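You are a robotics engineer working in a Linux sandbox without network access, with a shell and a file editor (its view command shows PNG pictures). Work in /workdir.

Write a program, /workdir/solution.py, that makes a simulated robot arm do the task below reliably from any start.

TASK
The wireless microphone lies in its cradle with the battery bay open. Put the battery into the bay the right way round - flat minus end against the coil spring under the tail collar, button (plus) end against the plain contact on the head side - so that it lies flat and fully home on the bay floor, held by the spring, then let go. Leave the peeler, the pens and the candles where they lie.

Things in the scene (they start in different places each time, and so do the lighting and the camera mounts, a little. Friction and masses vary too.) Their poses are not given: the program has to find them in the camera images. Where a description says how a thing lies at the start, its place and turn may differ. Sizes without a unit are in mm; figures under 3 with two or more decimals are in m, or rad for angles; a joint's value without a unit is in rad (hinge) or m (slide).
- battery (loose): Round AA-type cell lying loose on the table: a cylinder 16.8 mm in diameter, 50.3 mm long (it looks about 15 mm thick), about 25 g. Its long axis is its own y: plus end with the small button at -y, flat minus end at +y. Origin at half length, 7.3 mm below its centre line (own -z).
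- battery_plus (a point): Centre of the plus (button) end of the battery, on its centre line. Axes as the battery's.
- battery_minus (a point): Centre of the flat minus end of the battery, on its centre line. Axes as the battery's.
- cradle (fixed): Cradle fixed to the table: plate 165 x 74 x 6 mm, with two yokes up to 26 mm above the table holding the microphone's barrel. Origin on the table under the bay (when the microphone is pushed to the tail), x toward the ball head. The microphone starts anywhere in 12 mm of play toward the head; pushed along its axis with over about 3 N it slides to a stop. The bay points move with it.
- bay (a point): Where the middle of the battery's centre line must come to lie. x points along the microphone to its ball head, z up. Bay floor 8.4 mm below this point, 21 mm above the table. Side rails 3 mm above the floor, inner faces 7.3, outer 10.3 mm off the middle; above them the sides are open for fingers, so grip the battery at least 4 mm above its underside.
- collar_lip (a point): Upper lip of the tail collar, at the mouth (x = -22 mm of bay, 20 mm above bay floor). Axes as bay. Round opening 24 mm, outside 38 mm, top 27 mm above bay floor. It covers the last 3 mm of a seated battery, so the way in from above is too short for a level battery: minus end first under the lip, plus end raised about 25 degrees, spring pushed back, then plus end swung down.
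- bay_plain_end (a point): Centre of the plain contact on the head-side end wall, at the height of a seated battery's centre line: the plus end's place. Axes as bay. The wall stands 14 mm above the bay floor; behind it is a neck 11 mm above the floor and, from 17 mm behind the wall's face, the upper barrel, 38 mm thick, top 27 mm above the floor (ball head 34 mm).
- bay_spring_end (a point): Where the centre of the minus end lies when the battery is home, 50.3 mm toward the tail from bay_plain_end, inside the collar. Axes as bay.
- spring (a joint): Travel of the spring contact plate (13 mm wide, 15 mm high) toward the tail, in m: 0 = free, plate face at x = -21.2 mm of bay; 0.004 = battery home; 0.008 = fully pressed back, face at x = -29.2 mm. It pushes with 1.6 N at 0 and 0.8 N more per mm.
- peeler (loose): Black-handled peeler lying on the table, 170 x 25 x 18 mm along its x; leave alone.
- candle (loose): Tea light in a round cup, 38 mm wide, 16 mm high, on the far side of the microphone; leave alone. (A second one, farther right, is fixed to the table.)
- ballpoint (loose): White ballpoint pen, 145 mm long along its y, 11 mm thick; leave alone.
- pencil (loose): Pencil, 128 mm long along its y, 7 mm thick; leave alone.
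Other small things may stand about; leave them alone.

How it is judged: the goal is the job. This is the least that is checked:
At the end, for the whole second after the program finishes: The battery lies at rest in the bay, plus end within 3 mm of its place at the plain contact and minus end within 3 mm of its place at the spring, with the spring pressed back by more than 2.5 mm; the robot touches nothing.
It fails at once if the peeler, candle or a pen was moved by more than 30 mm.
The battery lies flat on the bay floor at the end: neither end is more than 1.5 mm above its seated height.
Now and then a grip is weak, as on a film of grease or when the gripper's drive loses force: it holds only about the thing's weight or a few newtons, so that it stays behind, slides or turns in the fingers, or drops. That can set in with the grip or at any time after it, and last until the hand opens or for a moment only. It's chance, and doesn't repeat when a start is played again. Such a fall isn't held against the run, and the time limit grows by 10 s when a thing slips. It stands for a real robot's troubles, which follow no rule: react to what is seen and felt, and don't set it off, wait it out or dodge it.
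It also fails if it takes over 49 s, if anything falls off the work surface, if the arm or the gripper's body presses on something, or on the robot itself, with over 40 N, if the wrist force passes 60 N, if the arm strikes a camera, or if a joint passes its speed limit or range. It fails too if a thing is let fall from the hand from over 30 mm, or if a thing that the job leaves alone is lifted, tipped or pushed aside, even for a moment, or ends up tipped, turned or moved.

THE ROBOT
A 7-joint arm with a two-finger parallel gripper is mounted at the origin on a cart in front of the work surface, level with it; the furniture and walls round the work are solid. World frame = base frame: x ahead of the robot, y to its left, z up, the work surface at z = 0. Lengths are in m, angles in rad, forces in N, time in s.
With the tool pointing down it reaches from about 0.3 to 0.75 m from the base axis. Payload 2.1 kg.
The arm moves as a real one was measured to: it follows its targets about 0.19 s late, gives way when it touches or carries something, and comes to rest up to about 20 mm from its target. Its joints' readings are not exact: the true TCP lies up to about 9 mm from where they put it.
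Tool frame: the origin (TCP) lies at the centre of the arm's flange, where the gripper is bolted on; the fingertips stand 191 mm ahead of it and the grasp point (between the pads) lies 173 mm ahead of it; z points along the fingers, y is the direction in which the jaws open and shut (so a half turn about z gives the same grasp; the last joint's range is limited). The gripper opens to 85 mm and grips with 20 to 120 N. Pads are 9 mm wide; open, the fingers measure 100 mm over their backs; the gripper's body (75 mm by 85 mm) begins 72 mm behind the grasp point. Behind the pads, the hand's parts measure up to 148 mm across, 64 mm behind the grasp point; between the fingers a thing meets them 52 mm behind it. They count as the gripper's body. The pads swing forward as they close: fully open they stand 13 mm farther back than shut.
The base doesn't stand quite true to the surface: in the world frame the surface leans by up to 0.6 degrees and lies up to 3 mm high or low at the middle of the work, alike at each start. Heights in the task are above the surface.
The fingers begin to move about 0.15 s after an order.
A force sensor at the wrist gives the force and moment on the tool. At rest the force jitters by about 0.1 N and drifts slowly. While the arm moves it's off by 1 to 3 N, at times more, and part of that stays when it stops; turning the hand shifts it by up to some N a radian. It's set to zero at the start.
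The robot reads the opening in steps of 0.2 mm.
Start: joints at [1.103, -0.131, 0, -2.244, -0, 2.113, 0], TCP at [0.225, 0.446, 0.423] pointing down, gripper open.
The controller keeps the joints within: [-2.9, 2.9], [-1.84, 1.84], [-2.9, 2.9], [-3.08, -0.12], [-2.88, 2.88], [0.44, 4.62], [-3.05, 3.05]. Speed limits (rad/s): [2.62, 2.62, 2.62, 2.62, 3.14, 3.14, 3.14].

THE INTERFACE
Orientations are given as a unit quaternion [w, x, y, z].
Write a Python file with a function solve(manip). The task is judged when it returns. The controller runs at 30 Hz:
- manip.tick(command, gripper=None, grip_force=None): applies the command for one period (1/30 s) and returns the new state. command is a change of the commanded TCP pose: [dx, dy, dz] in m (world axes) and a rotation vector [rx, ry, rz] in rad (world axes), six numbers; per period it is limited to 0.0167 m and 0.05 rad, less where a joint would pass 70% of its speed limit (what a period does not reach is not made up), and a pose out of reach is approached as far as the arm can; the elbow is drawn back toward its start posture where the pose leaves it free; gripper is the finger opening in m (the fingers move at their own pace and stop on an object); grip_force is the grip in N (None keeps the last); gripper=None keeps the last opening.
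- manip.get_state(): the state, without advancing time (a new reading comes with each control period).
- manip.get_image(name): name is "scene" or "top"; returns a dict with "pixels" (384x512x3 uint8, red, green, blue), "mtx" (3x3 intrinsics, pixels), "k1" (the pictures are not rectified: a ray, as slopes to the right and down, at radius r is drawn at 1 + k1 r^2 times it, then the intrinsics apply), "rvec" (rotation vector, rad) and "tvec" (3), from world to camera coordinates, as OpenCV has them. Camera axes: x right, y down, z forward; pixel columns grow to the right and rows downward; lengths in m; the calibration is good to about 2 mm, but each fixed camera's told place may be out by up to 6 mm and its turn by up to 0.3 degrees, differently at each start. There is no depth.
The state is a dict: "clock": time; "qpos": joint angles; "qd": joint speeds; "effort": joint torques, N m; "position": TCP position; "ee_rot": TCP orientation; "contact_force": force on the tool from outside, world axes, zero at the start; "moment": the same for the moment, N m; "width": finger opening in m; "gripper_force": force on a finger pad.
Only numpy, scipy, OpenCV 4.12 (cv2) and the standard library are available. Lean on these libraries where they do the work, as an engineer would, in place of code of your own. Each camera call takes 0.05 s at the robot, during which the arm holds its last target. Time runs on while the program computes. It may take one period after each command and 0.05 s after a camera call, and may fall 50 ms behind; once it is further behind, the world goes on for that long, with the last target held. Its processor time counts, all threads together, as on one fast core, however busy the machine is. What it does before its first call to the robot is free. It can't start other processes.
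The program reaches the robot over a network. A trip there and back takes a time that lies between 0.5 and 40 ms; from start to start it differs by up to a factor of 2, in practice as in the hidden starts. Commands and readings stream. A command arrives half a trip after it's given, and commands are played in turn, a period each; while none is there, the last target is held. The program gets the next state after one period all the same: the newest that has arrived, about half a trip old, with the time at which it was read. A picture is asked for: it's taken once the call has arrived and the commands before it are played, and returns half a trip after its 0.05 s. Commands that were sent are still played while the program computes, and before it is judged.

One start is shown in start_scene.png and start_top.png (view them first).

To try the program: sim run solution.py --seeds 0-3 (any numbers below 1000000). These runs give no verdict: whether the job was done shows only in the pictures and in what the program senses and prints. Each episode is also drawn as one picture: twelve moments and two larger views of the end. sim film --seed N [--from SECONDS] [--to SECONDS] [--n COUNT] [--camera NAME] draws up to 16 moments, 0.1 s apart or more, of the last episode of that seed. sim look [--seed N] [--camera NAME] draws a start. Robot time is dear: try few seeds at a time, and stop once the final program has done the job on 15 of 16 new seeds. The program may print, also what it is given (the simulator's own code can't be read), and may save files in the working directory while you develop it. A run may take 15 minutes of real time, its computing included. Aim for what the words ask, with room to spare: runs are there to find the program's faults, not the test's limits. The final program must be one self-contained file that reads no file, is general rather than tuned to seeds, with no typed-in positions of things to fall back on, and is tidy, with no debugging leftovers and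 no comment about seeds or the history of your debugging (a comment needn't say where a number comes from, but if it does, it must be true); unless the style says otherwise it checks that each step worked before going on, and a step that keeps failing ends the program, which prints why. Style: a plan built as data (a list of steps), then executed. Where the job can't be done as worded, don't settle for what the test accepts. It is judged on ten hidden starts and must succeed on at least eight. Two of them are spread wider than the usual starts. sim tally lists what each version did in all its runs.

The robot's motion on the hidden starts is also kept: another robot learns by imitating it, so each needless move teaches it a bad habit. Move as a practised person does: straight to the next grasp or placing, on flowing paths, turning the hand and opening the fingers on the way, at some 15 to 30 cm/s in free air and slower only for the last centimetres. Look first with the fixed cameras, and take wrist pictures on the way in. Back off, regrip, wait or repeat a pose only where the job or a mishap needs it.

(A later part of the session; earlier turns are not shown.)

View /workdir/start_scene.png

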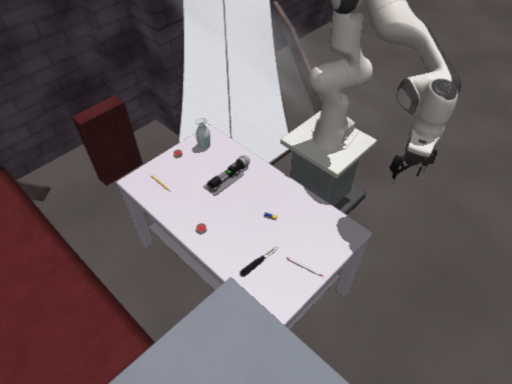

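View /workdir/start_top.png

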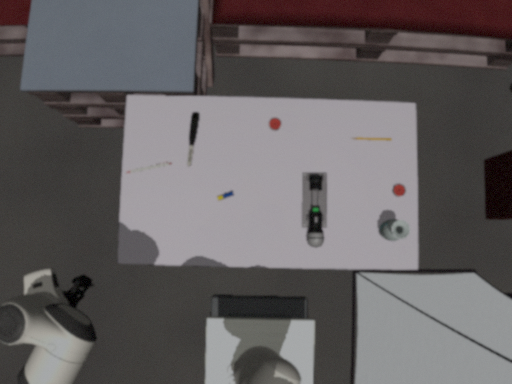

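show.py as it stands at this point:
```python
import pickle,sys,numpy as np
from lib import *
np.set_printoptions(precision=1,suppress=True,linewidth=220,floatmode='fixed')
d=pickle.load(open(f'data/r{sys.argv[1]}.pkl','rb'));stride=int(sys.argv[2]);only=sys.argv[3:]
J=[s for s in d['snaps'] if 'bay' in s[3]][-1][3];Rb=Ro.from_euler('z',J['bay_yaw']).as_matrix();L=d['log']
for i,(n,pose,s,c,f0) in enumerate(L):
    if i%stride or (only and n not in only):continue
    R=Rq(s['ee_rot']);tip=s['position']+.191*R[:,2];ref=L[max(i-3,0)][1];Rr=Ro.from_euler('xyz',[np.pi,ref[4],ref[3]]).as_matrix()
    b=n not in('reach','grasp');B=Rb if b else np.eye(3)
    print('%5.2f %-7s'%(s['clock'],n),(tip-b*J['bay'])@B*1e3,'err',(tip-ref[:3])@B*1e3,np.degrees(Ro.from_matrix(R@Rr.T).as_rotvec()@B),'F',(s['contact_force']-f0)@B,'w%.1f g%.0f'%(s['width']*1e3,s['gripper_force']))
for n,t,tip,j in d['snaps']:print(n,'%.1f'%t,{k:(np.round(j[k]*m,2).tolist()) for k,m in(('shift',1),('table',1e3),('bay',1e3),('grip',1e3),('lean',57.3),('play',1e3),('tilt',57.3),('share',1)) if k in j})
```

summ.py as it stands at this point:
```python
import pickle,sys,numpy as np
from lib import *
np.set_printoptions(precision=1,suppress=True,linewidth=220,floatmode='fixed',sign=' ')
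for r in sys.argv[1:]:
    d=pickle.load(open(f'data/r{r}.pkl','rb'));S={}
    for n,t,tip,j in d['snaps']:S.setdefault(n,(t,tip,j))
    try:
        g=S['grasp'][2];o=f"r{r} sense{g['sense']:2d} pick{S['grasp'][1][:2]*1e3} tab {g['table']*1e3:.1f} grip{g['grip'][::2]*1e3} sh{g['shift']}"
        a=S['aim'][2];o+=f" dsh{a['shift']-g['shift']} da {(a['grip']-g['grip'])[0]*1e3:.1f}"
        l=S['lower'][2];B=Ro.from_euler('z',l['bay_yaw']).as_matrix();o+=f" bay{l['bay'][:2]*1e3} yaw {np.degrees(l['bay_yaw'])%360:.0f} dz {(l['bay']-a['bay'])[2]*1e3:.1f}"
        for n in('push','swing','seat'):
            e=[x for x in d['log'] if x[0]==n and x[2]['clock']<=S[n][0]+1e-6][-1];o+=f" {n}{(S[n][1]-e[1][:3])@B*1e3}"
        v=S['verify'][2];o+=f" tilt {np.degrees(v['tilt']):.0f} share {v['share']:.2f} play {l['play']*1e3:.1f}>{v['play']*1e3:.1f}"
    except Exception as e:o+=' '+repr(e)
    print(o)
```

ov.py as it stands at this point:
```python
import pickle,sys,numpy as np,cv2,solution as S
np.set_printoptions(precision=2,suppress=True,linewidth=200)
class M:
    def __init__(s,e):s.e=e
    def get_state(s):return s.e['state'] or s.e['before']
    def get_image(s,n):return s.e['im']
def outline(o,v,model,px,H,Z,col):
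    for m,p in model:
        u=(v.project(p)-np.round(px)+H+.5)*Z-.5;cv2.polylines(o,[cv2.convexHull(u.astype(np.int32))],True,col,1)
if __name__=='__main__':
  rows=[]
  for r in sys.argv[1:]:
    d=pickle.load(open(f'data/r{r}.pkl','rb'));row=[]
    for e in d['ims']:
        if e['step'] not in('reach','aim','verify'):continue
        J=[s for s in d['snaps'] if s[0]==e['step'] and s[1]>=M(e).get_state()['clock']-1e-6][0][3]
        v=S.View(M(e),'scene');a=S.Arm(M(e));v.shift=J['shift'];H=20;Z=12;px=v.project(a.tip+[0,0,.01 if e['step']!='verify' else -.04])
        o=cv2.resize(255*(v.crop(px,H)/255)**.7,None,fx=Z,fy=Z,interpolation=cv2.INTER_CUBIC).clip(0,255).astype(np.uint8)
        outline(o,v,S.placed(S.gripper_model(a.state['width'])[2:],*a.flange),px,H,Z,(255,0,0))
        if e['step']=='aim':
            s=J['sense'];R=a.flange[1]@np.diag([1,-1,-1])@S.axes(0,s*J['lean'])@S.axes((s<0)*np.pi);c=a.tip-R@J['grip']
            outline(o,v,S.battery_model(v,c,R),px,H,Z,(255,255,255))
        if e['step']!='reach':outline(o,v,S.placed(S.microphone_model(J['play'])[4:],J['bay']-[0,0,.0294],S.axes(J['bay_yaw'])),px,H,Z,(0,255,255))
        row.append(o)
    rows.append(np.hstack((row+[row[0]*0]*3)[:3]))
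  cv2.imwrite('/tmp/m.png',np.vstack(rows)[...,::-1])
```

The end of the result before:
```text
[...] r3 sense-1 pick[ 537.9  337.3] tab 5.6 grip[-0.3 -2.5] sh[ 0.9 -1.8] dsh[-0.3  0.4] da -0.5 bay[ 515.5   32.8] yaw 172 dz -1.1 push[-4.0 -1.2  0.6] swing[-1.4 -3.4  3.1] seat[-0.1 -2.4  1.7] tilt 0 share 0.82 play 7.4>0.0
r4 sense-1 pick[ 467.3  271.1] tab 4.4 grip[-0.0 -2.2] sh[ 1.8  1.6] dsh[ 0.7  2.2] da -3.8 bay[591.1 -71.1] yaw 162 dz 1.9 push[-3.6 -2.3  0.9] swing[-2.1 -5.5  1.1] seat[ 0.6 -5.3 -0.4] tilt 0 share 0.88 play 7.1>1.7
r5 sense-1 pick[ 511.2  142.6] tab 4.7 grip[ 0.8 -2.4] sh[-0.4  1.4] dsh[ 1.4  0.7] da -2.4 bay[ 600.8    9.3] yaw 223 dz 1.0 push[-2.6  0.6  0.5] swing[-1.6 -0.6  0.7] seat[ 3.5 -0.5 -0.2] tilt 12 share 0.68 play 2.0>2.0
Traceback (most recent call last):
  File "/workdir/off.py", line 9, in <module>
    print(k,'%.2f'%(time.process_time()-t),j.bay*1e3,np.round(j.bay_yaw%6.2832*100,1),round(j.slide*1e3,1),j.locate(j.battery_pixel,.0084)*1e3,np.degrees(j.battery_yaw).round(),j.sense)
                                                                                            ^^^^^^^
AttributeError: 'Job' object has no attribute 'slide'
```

```bash
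cd /workdir; python3 show.py 5 3 lower push swing seat regrasp; cat > ov2.py <<'E'
from ov import *
out=[]
for r in sys.argv[1:]:
    d=pickle.load(open(f'data/r{r}.pkl','rb'))
    for e in d['ims']:
        if e['step']!='verify':continue
        J=[s for s in d['snaps'] if s[0]==e['step'] and s[1]>=M(e).get_state()['clock']-1e-6][0][3]
        v=S.View(M(e),'scene');v.shift=J['shift'];H=12;Z=12;px=v.project(J['bay'])
        o=cv2.resize(255*(v.crop(px,H)/255)**.7,None,fx=Z,fy=Z,interpolation=cv2.INTER_CUBIC).clip(0,255).astype(np.uint8);o2=o.copy()
        c,_=S.battery_place(J['bay'],J['bay_yaw'],S.resting_edge(0),0)
        outline(o2,v,S.battery_model(v,c,S.axes(J['bay_yaw'])),px,H,Z,(255,255,255))
        m=S.microphone_model(0);outline(o2,v,S.placed([m[-4],m[-1]],J['bay']-[0,0,.0294],S.axes(J['bay_yaw'])),px,H,Z,(0,255,255))
        cv2.putText(o,f"r{r} {np.degrees(J['tilt']):.0f}",(5,20),0,.7,(255,0,0),2);out.append(np.vstack([o,o2]))
out+=[out[0]*0]*(-len(out)%6)
cv2.imwrite('/tmp/m.png',np.vstack([np.hstack(out[i:i+6]) for i in range(0,len(out),6)])[...,::-1])
E
python3 ov2.py 5 2 3 4
```

View /tmp/m.png

```text
 6.36 lower   [ 9.8 -5.0 31.6] err [-1.5  0.5 -2.6] [0.1 0.3 0.5] F [ 0.6 -0.5  0.5] w10.7 g80
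 6.46 lower   [ 9.3 -4.4 32.8] err [-2.0  1.1 -1.3] [0.1 0.4 0.3] F [ 0.7 -0.3  0.7] w10.7 g80
 6.56 lower   [ 9.6 -4.2 32.1] err [-1.9  0.2  0.6] [0.0 0.4 0.2] F [ 0.2 -0.4  1.7] w10.7 g80
 6.66 lower   [10.8 -3.5 26.7] err [-1.2 -1.5  2.6] [-0.3  0.4 -0.0] F [1.3 0.0 0.9] w10.7 g80
 6.76 lower   [12.1 -1.4 19.0] err [-0.3 -0.8  2.5] [-0.2  0.3 -0.0] F [0.7 0.4 0.7] w10.7 g80
 6.86 lower   [12.9 -0.5 13.5] err [ 0.5 -0.1  0.8] [-0.0  0.1  0.1] F [ 0.2 -0.4  0.2] w10.7 g80
 6.96 lower   [12.4 -0.3 10.2] err [ 0.0 -0.1 -0.4] [0.1 0.1 0.1] F [ 0.7 -0.8  0.8] w10.7 g80
 7.06 lower   [12.2 -0.2  8.1] err [-0.3 -0.2 -0.3] [0.1 0.1 0.1] F [ 1.5 -0.7  3.7] w10.7 g80
 7.16 push    [11.9  0.3  8.1] err [-0.5  0.1  1.9] [0.1 0.1 0.1] F [ 1.2 -0.8  3.4] w10.7 g80
 7.26 push    [11.9  0.4  7.7] err [-0.2  0.4 -0.3] [0.0 0.1 0.1] F [2.1 0.2 5.4] w10.7 g80
 7.36 push    [11.4  0.4  7.7] err [ 0.3  0.4 -0.2] [-0.1 -0.0  0.0] F [ 3.2 -0.5  5.4] w10.7 g80
 7.46 push    [6.6 1.0 7.7] err [-2.8  1.0  0.0] [0.0 0.3 0.2] F [3.2 0.3 4.6] w10.7 g80
 7.56 push    [3.8 0.9 7.5] err [-3.2  0.9  0.0] [0.0 0.3 0.2] F [ 4.1 -0.6  3.7] w10.7 g80
 7.66 push    [2.4 0.9 7.3] err [-1.9  0.9  0.1] [ 0.1 -0.0  0.2] F [ 4.9 -0.4  4.2] w10.7 g80
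 7.76 push    [0.1 0.7 7.1] err [-1.6  0.7  0.2] [ 0.1 -0.1  0.2] F [6.6 0.8 4.8] w10.7 g80
 7.86 push    [-2.8  0.7  7.1] err [-2.1  0.7  0.4] [0.1 0.0 0.1] F [ 8.7 -0.6  3.2] w10.7 g80
 7.96 push    [-5.9  0.7  7.1] err [-3.4  0.7  0.6] [0.2 0.2 0.1] F [11.6 -0.0  2.8] w10.7 g80
 8.06 push    [-6.2  0.7  6.9] err [-2.7  0.7  0.5] [0.2 0.0 0.1] F [13.3  0.0  3.5] w10.7 g80
 8.16 swing   [-6.2  0.6  6.8] err [-2.7  0.6  0.4] [0.1 0.0 0.0] F [14.1  1.1  4.1] w10.7 g80
 8.26 swing   [-6.2  0.7  6.5] err [-2.6  0.7  0.2] [-0.1  0.1 -0.1] F [14.7 -0.6  5.8] w10.7 g80
 8.36 swing   [-6.1  0.8  6.2] err [-2.6  0.8  0.2] [-0.2  0.1 -0.0] F [15.2 -0.5  5.4] w10.7 g80
 8.46 swing   [-6.2  0.5  5.7] err [-2.6  0.5  0.5] [-0.4  0.3  0.0] F [14.3  0.5  3.1] w10.7 g80
 8.56 swing   [-6.6  0.3  4.6] err [-2.9  0.3  0.5] [-0.5  0.5 -0.0] F [14.5  0.0  3.9] w10.7 g80
 8.66 swing   [-6.8 -0.0  3.8] err [-2.8 -0.0  0.9] [-0.6  0.6 -0.0] F [14.7  0.1  2.3] w10.7 g80
 8.76 swing   [-7.0 -0.4  2.3] err [-2.6 -0.4  0.7] [-0.6  0.5 -0.0] F [13.6  1.1  2.2] w10.7 g80
 8.86 swing   [-7.3 -0.5  0.5] err [-2.4 -0.5  0.3] [-0.5  0.4 -0.0] F [14.3  0.5  3.1] w10.7 g80
 8.96 swing   [-7.5 -0.6 -0.9] err [-2.2 -0.6  0.1] [-0.4  0.2 -0.0] F [13.4 -0.7  2.2] w10.7 g80
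 9.06 swing   [-7.5 -0.5 -1.7] err [-1.8 -0.5  0.1] [-0.3 -0.0  0.0] F [12.9 -0.3  3.7] w10.7 g80
 9.16 seat    [-7.6 -0.5 -1.6] err [-1.7 -0.5  0.7] [-0.1 -0.3  0.1] F [12.4 -0.6  3.0] w10.7 g80
 9.26 seat    [-7.4 -0.5 -1.8] err [-1.7 -0.5  0.6] [-0.1 -0.4  0.1] F [10.1 -0.3  2.7] w11.5 g71
 9.36 seat    [-6.6 -0.8 -2.5] err [-2.1 -0.8 -0.1] [-0.0 -0.1 -0.1] F [6.8 0.1 8.8] w15.1 g19
 9.46 seat    [-2.1 -0.6 -2.8] err [ 0.7 -0.6 -0.4] [-0.1 -0.2 -0.1] F [-0.4 -1.5 10.1] w15.1 g19
 9.56 seat    [ 1.2 -0.8 -3.0] err [ 3.0 -0.8 -0.6] [-0.2 -0.2 -0.1] F [-0.9 -0.4 13.0] w15.1 g19
 9.66 seat    [ 1.9 -0.8 -2.9] err [ 3.8 -0.8 -0.5] [-0.2 -0.3 -0.1] F [-0.6  0.3 12.0] w15.1 g19
 9.76 seat    [ 1.8 -0.7 -2.8] err [ 3.7 -0.7 -0.5] [-0.2 -0.2 -0.1] F [ 1.3 -0.3 11.6] w15.1 g19
10.92 regrasp [ 0.7 -0.2 69.4] err [-0.9  0.3  2.0] [ 0.3  0.4 -0.0] F [-0.7 -0.2 -0.6] w34.0 g0
11.02 regrasp [ 1.5 -0.7 67.0] err [-0.2 -0.2 -0.1] [0.1 0.2 0.0] F [-0.1 -0.4 -0.7] w34.0 g0
11.12 regrasp [ 2.2 -0.3 64.5] err [ 0.5  0.2 -0.7] [0.1 0.1 0.0] F [-0.3 -0.2 -0.4] w34.0 g0
11.22 regrasp [ 2.6  0.3 60.9] err [ 0.9  0.7 -0.0] [0.1 0.1 0.0] F [-0.4 -0.5 -0.0] w34.0 g0
11.32 regrasp [ 2.5  0.2 54.9] err [0.7 0.6 1.0] [0.0 0.1 0.0] F [-1.3 -1.5  0.2] w34.0 g0
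11.42 regrasp [ 2.3 -0.2 46.3] err [0.4 0.1 1.4] [-0.0  0.2  0.1] F [-1.1 -0.1 -1.3] w34.0 g0
11.52 regrasp [ 1.8 -0.5 36.2] err [-0.1 -0.4  1.3] [-0.1  0.4  0.1] F [-0.3  0.4 -0.7] w34.0 g0
11.62 regrasp [ 1.7 -0.7 25.6] err [-0.3 -0.6  0.7] [-0.1  0.4  0.1] F [ 0.2 -0.8 -0.8] w34.0 g0
11.72 regrasp [ 1.4 -0.6 16.0] err [-0.6 -0.6  0.0] [-0.2  0.5  0.1] F [-0.4  0.7 -0.4] w34.0 g0
11.82 regrasp [ 1.0 -0.3  8.5] err [-1.0 -0.3 -0.5] [-0.1  0.5  0.1] F [-1.6 -0.4 -0.5] w34.0 g0
11.92 regrasp [0.8 0.1 4.0] err [-1.2  0.1 -0.9] [-0.1  0.5  0.1] F [-1.4 -0.5 -0.5] w34.0 g0
12.02 regrasp [0.9 0.4 2.2] err [-1.2  0.4 -0.8] [0.0 0.4 0.1] F [-1.4  0.2 -0.6] w34.0 g0
12.12 regrasp [1.2 0.7 2.4] err [-0.9  0.7 -0.5] [0.1 0.3 0.0] F [-1.2 -0.3 -0.4] w34.0 g0
12.22 regrasp [1.4 0.9 2.5] err [-0.6  0.9 -0.3] [0.1 0.2 0.0] F [-0.1 -0.0  0.3] w34.0 g0
12.32 regrasp [1.6 0.7 2.5] err [-0.5  0.7 -0.4] [0.1 0.2 0.0] F [ 0.1 -0.2  0.3] w33.5 g0
12.42 regrasp [1.6 0.7 2.5] err [-0.4  0.7 -0.3] [0.1 0.2 0.0] F [ 0.3 -0.0  0.4] w19.3 g0
12.52 push    [1.6 0.6 3.1] err [-0.4  0.6  0.2] [0.0 0.2 0.0] F [ 0.1 -0.0 -0.9] w8.3 g76
12.62 push    [1.7 0.4 2.9] err [0.1 0.4 0.1] [0.0 0.2 0.0] F [-0.5  1.8  2.7] w8.2 g76
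12.72 push    [1.6 0.4 2.9] err [0.1 0.4 0.1] [0.0 0.2 0.0] F [0.8 0.3 4.1] w8.2 g77
12.82 push    [1.6 0.5 2.9] err [0.4 0.5 0.1] [0.0 0.1 0.0] F [ 2.5 -0.4  4.3] w8.2 g77
12.92 push    [1.4 0.5 3.0] err [0.7 0.5 0.2] [0.0 0.1 0.0] F [ 3.2 -0.4  4.4] w8.2 g77
13.02 push    [1.1 0.4 2.9] err [0.9 0.4 0.1] [-0.0  0.1  0.0] F [ 3.4 -0.1  3.9] w8.2 g77
13.12 push    [0.4 0.5 3.0] err [0.8 0.5 0.2] [-0.0  0.1  0.0] F [ 3.2 -0.2  3.3] w8.2 g76
13.22 push    [-1.3  0.4  3.0] err [-0.4  0.4  0.2] [0.0 0.2 0.1] F [3.6 0.9 2.2] w8.2 g76
13.32 push    [-4.7  0.4  3.1] err [-3.5  0.4  0.3] [0.1 0.3 0.1] F [6.1 0.1 2.6] w8.2 g76
13.42 push    [-7.2  0.5  3.2] err [-5.7  0.5  0.4] [0.2 0.3 0.1] F [ 9.0 -0.4  3.2] w8.2 g76
13.52 push    [-7.9  0.5  3.3] err [-6.3  0.5  0.5] [0.2 0.4 0.1] F [11.5 -1.0  4.4] w8.2 g77
13.62 swing   [-7.9  0.5  3.3] err [-6.3  0.5  0.5] [0.2 0.4 0.1] F [11.7 -0.9  4.0] w8.2 g77
13.72 swing   [-7.9  0.4  3.2] err [-6.3  0.4  0.5] [0.2 0.3 0.1] F [12.9 -0.2  4.2] w8.2 g77
13.82 swing   [-8.2  0.3  3.1] err [-6.5  0.3  0.9] [-0.1  0.1 -0.0] F [16.1  1.5  6.9] w8.2 g78
13.92 swing   [-8.1  0.3  3.1] err [-6.1  0.3  1.9] [-0.4  0.5  0.0] F [14.4 -0.3  5.7] w8.2 g78
14.02 swing   [-8.2  0.1  3.1] err [-5.8  0.1  3.1] [-0.5  0.7  0.1] F [14.0  0.1  4.7] w8.2 g79
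14.12 swing   [-8.3 -0.0  3.1] err [-5.5 -0.0  4.3] [-0.3  0.5  0.0] F [13.5  0.0  4.8] w8.2 g79
14.22 swing   [-8.5 -0.2  3.1] err [-5.3 -0.2  5.2] [-0.1  0.1  0.0] F [13.2 -0.5  4.5] w8.2 g80
14.32 seat    [-8.4 -0.1  3.1] err [-5.1 -0.1  5.6] [ 0.0 -0.2  0.0] F [13.8 -0.6  3.8] w8.2 g80
14.42 seat    [-8.1 -0.3  2.7] err [-5.2 -0.3  5.2] [ 0.0 -0.2 -0.0] F [ 7.6 -0.4  4.9] w13.0 g19
14.52 seat    [-7.4 -0.4  2.3] err [-6.1 -0.4  4.8] [ 0.1  0.1 -0.1] F [ 4.3 -1.0 11.4] w14.9 g7
14.62 seat    [-3.1 -0.1  2.0] err [-3.4 -0.1  4.5] [-0.0  0.1 -0.1] F [-1.9 -2.2 12.5] w15.1 g7
14.72 seat    [-2.2 -0.2  2.0] err [-2.9 -0.2  4.5] [-0.0  0.0 -0.1] F [-1.3 -0.3 12.7] w15.1 g7
15.78 regrasp [-2.4 -0.3 75.3] err [-0.1 -0.1  3.7] [ 0.1  0.3 -0.0] F [-0.7  0.3 -1.4] w34.0 g0
15.88 regrasp [-2.1 -0.9 73.2] err [ 0.2 -0.6  1.2] [-0.0  0.1 -0.0] F [-0.1  0.3 -1.1] w34.0 g0
15.97 regrasp [-1.7 -1.0 70.8] err [ 0.5 -0.7 -0.5] [-0.2 -0.0 -0.0] F [-0.4  0.7 -0.7] w34.0 g0
16.07 regrasp [-1.4 -0.9 67.9] err [ 0.6 -0.6 -0.8] [-0.2 -0.1 -0.1] F [ 0.2  0.5 -1.2] w34.0 g0
16.18 regrasp [-1.4 -0.1 63.5] err [ 0.0  0.1 -0.0] [-0.2 -0.1 -0.1] F [-0.6 -0.5 -0.2] w34.0 g0
16.27 regrasp [-1.0  0.1 56.3] err [-0.2  0.3  0.5] [-0.2 -0.1 -0.1] F [-1.3  0.0 -0.6] w34.0 g0
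16.38 regrasp [-0.1 -0.2 46.9] err [-0.1 -0.0  0.6] [-0.2 -0.1 -0.1] F [-0.4  0.4 -0.3] w34.0 g0
16.48 regrasp [ 1.3 -0.1 36.3] err [0.6 0.0 0.0] [-0.2 -0.2 -0.1] F [-0.1 -0.1 -1.6] w34.0 g0
16.57 regrasp [ 2.2  0.1 26.0] err [ 0.9  0.1 -0.3] [-0.2 -0.3 -0.1] F [-0.9  0.0 -1.2] w34.0 g0
16.68 regrasp [ 2.7  0.1 16.1] err [ 0.9  0.1 -0.4] [-0.2 -0.2 -0.1] F [-0.2  0.5 -0.8] w34.0 g0
16.77 regrasp [3.1 0.2 7.5] err [ 1.0  0.2 -0.6] [-0.2 -0.3 -0.1] F [-0.5  0.7 -1.3] w34.0 g0
16.88 regrasp [ 3.2 -0.1  1.2] err [ 1.0 -0.1 -0.9] [-0.2 -0.3 -0.1] F [-0.5  0.1 -1.6] w34.0 g0
16.98 regrasp [ 2.9 -0.6 -2.2] err [ 0.7 -0.6 -0.9] [-0.2 -0.2 -0.1] F [-0.2  0.3 -1.1] w34.0 g0
17.07 regrasp [ 2.7 -0.4 -2.9] err [ 0.5 -0.4 -0.5] [-0.2 -0.2 -0.0] F [ 0.3 -0.1 -0.0] w34.0 g0
17.18 regrasp [ 2.5  0.0 -2.7] err [ 0.2  0.0 -0.2] [-0.1 -0.1 -0.1] F [-0.4 -0.2  0.2] w34.0 g0
17.27 regrasp [ 2.4  0.1 -2.7] err [ 0.2  0.1 -0.2] [-0.1 -0.1 -0.1] F [-0.1 -0.4  0.4] w24.3 g0
17.38 regrasp [ 2.2  0.1 -2.2] err [-0.0  0.1  0.3] [-0.1 -0.1 -0.1] F [ 2.3 -1.7  1.1] w10.9 g82
17.48 push    [ 2.4  0.0 -2.2] err [0.1 0.0 0.3] [-0.0 -0.1 -0.0] F [-1.1  0.2  0.8] w10.9 g80
17.57 push    [ 2.4 -0.1 -2.4] err [ 0.3 -0.1  0.1] [-0.0 -0.1 -0.0] F [0.3 0.0 4.8] w10.9 g80
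17.68 push    [ 2.3 -0.1 -2.3] err [ 0.6 -0.1  0.2] [-0.0 -0.1 -0.0] F [2.1 0.1 5.0] w10.9 g80
17.77 push    [ 2.2 -0.1 -2.3] err [ 1.2 -0.1  0.2] [-0.0 -0.1 -0.0] F [ 2.9 -0.2  3.6] w10.9 g80
17.88 push    [ 2.0 -0.0 -2.2] err [ 1.9 -0.0  0.3] [-0.0 -0.1 -0.0] F [ 3.1 -0.2  3.6] w10.9 g80
17.98 push    [ 1.3 -0.0 -2.2] err [ 2.1 -0.0  0.3] [-0.0 -0.0  0.0] F [ 3.2 -0.3  3.5] w10.9 g80
18.07 push    [ 0.3 -0.0 -2.2] err [ 2.0 -0.0  0.3] [ 0.0 -0.0  0.1] F [ 5.9 -0.6  4.2] w10.9 g80
18.18 push    [-1.1 -0.1 -2.1] err [ 1.4 -0.1  0.4] [0.0 0.0 0.2] F [7.0 0.6 1.9] w10.9 g80
18.27 push    [-3.9 -0.1 -2.1] err [-0.8 -0.1  0.4] [0.1 0.1 0.1] F [14.8  1.0  6.0] w10.9 g80
18.38 push    [-4.0 -0.1 -2.1] err [-0.7 -0.1  0.4] [0.0 0.1 0.1] F [13.3 -0.7  5.8] w10.9 g80
18.48 swing   [-3.9 -0.1 -2.1] err [-0.6 -0.1  0.4] [0.0 0.1 0.1] F [12.5 -0.2  3.7] w10.9 g80
18.57 swing   [-3.9 -0.1 -2.0] err [-0.6 -0.1  0.5] [0.1 0.1 0.1] F [12.3 -0.1  3.4] w10.9 g80
18.68 swing   [-4.0 -0.1 -1.9] err [-0.7 -0.1  0.6] [0.1 0.1 0.1] F [12.5 -0.1  3.2] w10.9 g80
18.77 seat    [-3.9 -0.1 -2.0] err [-0.6 -0.1  0.5] [0.1 0.1 0.1] F [12.6  0.0  3.4] w10.9 g80
18.88 seat    [-3.9 -0.1 -2.0] err [-0.7 -0.1  0.5] [0.1 0.1 0.1] F [12.0  0.5  1.5] w11.5 g70
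18.98 seat    [-3.1 -0.5 -2.8] err [-1.2 -0.5 -0.3] [-0.0 -0.0  0.1] F [5.1 0.7 8.1] w15.1 g19
19.07 seat    [-0.9 -0.3 -3.2] err [-0.8 -0.3 -0.7] [-0.1 -0.1 -0.1] F [ 2.2 -1.2 14.3] w15.1 g19
19.18 seat    [ 1.7 -0.4 -3.2] err [ 1.0 -0.4 -0.7] [-0.1 -0.2 -0.2] F [-2.0 -0.1 11.6] w15.1 g19
19.27 seat    [ 1.7 -0.4 -3.2] err [ 1.1 -0.4 -0.7] [-0.1 -0.2 -0.2] F [-2.2  0.4 12.3] w15.1 g19
19.38 seat    [ 1.7 -0.4 -3.1] err [ 1.0 -0.4 -0.6] [-0.1 -0.2 -0.1] F [-0.7  0.0 12.0] w15.1 g19
survey 0.1 {'shift': [0.0, 0.0], 'table': 3.0, 'bay': [603.34, 17.77, 32.4], 'play': 2.01}
reach 2.6 {'shift': [-0.38, 1.38], 'table': 3.0, 'bay': [603.34, 17.77, 32.4], 'grip': [1.0, 0.0, -2.5], 'lean': 12.0, 'play': 2.01}
grasp 4.4 {'shift': [-0.38, 1.38], 'table': 4.73, 'bay': [603.34, 17.77, 32.4], 'grip': [0.78, -0.0, -2.37], 'lean': 12.0, 'play': 2.01}
carry 6.3 {'shift': [-0.38, 1.38], 'table': 4.73, 'bay': [598.79, 14.98, 34.13], 'grip': [0.78, -0.0, -2.37], 'lean': 12.0, 'play': 2.01}
aim 6.3 {'shift': [1.07, 2.1], 'table': 4.73, 'bay': [600.24, 8.7, 34.13], 'grip': [-1.58, -0.0, -2.37], 'lean': 12.0, 'play': 2.01}
lower 7.1 {'shift': [1.07, 2.1], 'table': 4.73, 'bay': [600.76, 9.3, 35.09], 'grip': [-1.58, -0.0, -2.37], 'lean': 12.0, 'play': 2.01}
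push 8.1 {'shift': [1.07, 2.1], 'table': 4.73, 'bay': [600.76, 9.3, 35.09], 'grip': [-1.58, -0.0, -2.37], 'lean': 12.0, 'play': 2.01, 'tilt': 23.0}
swing 9.1 {'shift': [1.07, 2.1], 'table': 4.73, 'bay': [600.76, 9.3, 35.09], 'grip': [-1.58, -0.0, -2.37], 'lean': 12.0, 'play': 2.01, 'tilt': 23.0}
seat 9.8 {'shift': [1.07, 2.1], 'table': 4.73, 'bay': [600.76, 9.3, 35.09], 'grip': [-1.58, -0.0, -2.37], 'lean': 12.0, 'play': 2.01, 'tilt': 23.0}
release 10.8 {'shift': [1.07, 2.1], 'table': 4.73, 'bay': [600.76, 9.3, 35.09], 'grip': [-1.58, -0.0, -2.37], 'lean': 12.0, 'play': 2.01, 'tilt': 23.0}
verify 10.8 {'shift': [1.07, 2.1], 'table': 4.73, 'bay': [600.76, 9.3, 35.09], 'grip': [-1.58, -0.0, -2.37], 'lean': 12.0, 'play': 2.01, 'tilt': 12.0, 'share': 0.68}
regrasp 12.5 {'shift': [1.07, 2.1], 'table': 4.73, 'bay': [600.76, 9.3, 35.09], 'grip': [1.0, 0.0, -2.5], 'lean': 12.0, 'play': 2.01, 'tilt': 12.0, 'share': 0.68}
push 13.6 {'shift': [1.07, 2.1], 'table': 4.73, 'bay': [600.76, 9.3, 35.09], 'grip': [1.0, 0.0, -2.5], 'lean': 12.0, 'play': 2.01, 'tilt': 12.0, 'share': 0.68}
swing 14.2 {'shift': [1.07, 2.1], 'table': 4.73, 'bay': [600.76, 9.3, 35.09], 'grip': [1.0, 0.0, -2.5], 'lean': 12.0, 'play': 2.01, 'tilt': 12.0, 'share': 0.68}
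seat 14.8 {'shift': [1.07, 2.1], 'table': 4.73, 'bay': [600.76, 9.3, 35.09], 'grip': [1.0, 0.0, -2.5], 'lean': 12.0, 'play': 2.01, 'tilt': 12.0, 'share': 0.68}
release 15.7 {'shift': [1.07, 2.1], 'table': 4.73, 'bay': [600.76, 9.3, 35.09], 'grip': [1.0, 0.0, -2.5], 'lean': 12.0, 'play': 2.01, 'tilt': 12.0, 'share': 0.68}
verify 15.7 {'shift': [1.07, 2.1], 'table': 4.73, 'bay': [601.13, 9.64, 35.09], 'grip': [1.0, 0.0, -2.5], 'lean': 12.0, 'play': 1.51, 'tilt': 0.0, 'share': 0.71}
regrasp 17.4 {'shift': [1.07, 2.1], 'table': 4.73, 'bay': [601.13, 9.64, 35.09], 'grip': [1.0, 0.0, -2.5], 'lean': 12.0, 'play': 1.51, 'tilt': 0.0, 'share': 0.71}
push 18.4 {'shift': [1.07, 2.1], 'table': 4.73, 'bay': [601.13, 9.64, 35.09], 'grip': [1.0, 0.0, -2.5], 'lean': 12.0, 'play': 1.51, 'tilt': 0.0, 'share': 0.71}
swing 18.7 {'shift': [1.07, 2.1], 'table': 4.73, 'bay': [601.13, 9.64, 35.09], 'grip': [1.0, 0.0, -2.5], 'lean': 12.0, 'play': 1.51, 'tilt': 0.0, 'share': 0.71}
seat 19.4 {'shift': [1.07, 2.1], 'table': 4.73, 'bay': [601.13, 9.64, 35.09], 'grip': [1.0, 0.0, -2.5], 'lean': 12.0, 'play': 1.51, 'tilt': 0.0, 'share': 0.71}
release 20.4 {'shift': [1.07, 2.1], 'table': 4.73, 'bay': [601.13, 9.64, 35.09], 'grip': [1.0, 0.0, -2.5], 'lean': 12.0, 'play': 1.51, 'tilt': 0.0, 'share': 0.71}
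verify 20.4 {'shift': [1.07, 2.1], 'table': 4.73, 'bay': [602.05, 10.49, 35.09], 'grip': [1.0, 0.0, -2.5], 'lean': 12.0, 'play': 0.25, 'tilt': 0.0, 'share': 0.64}
```

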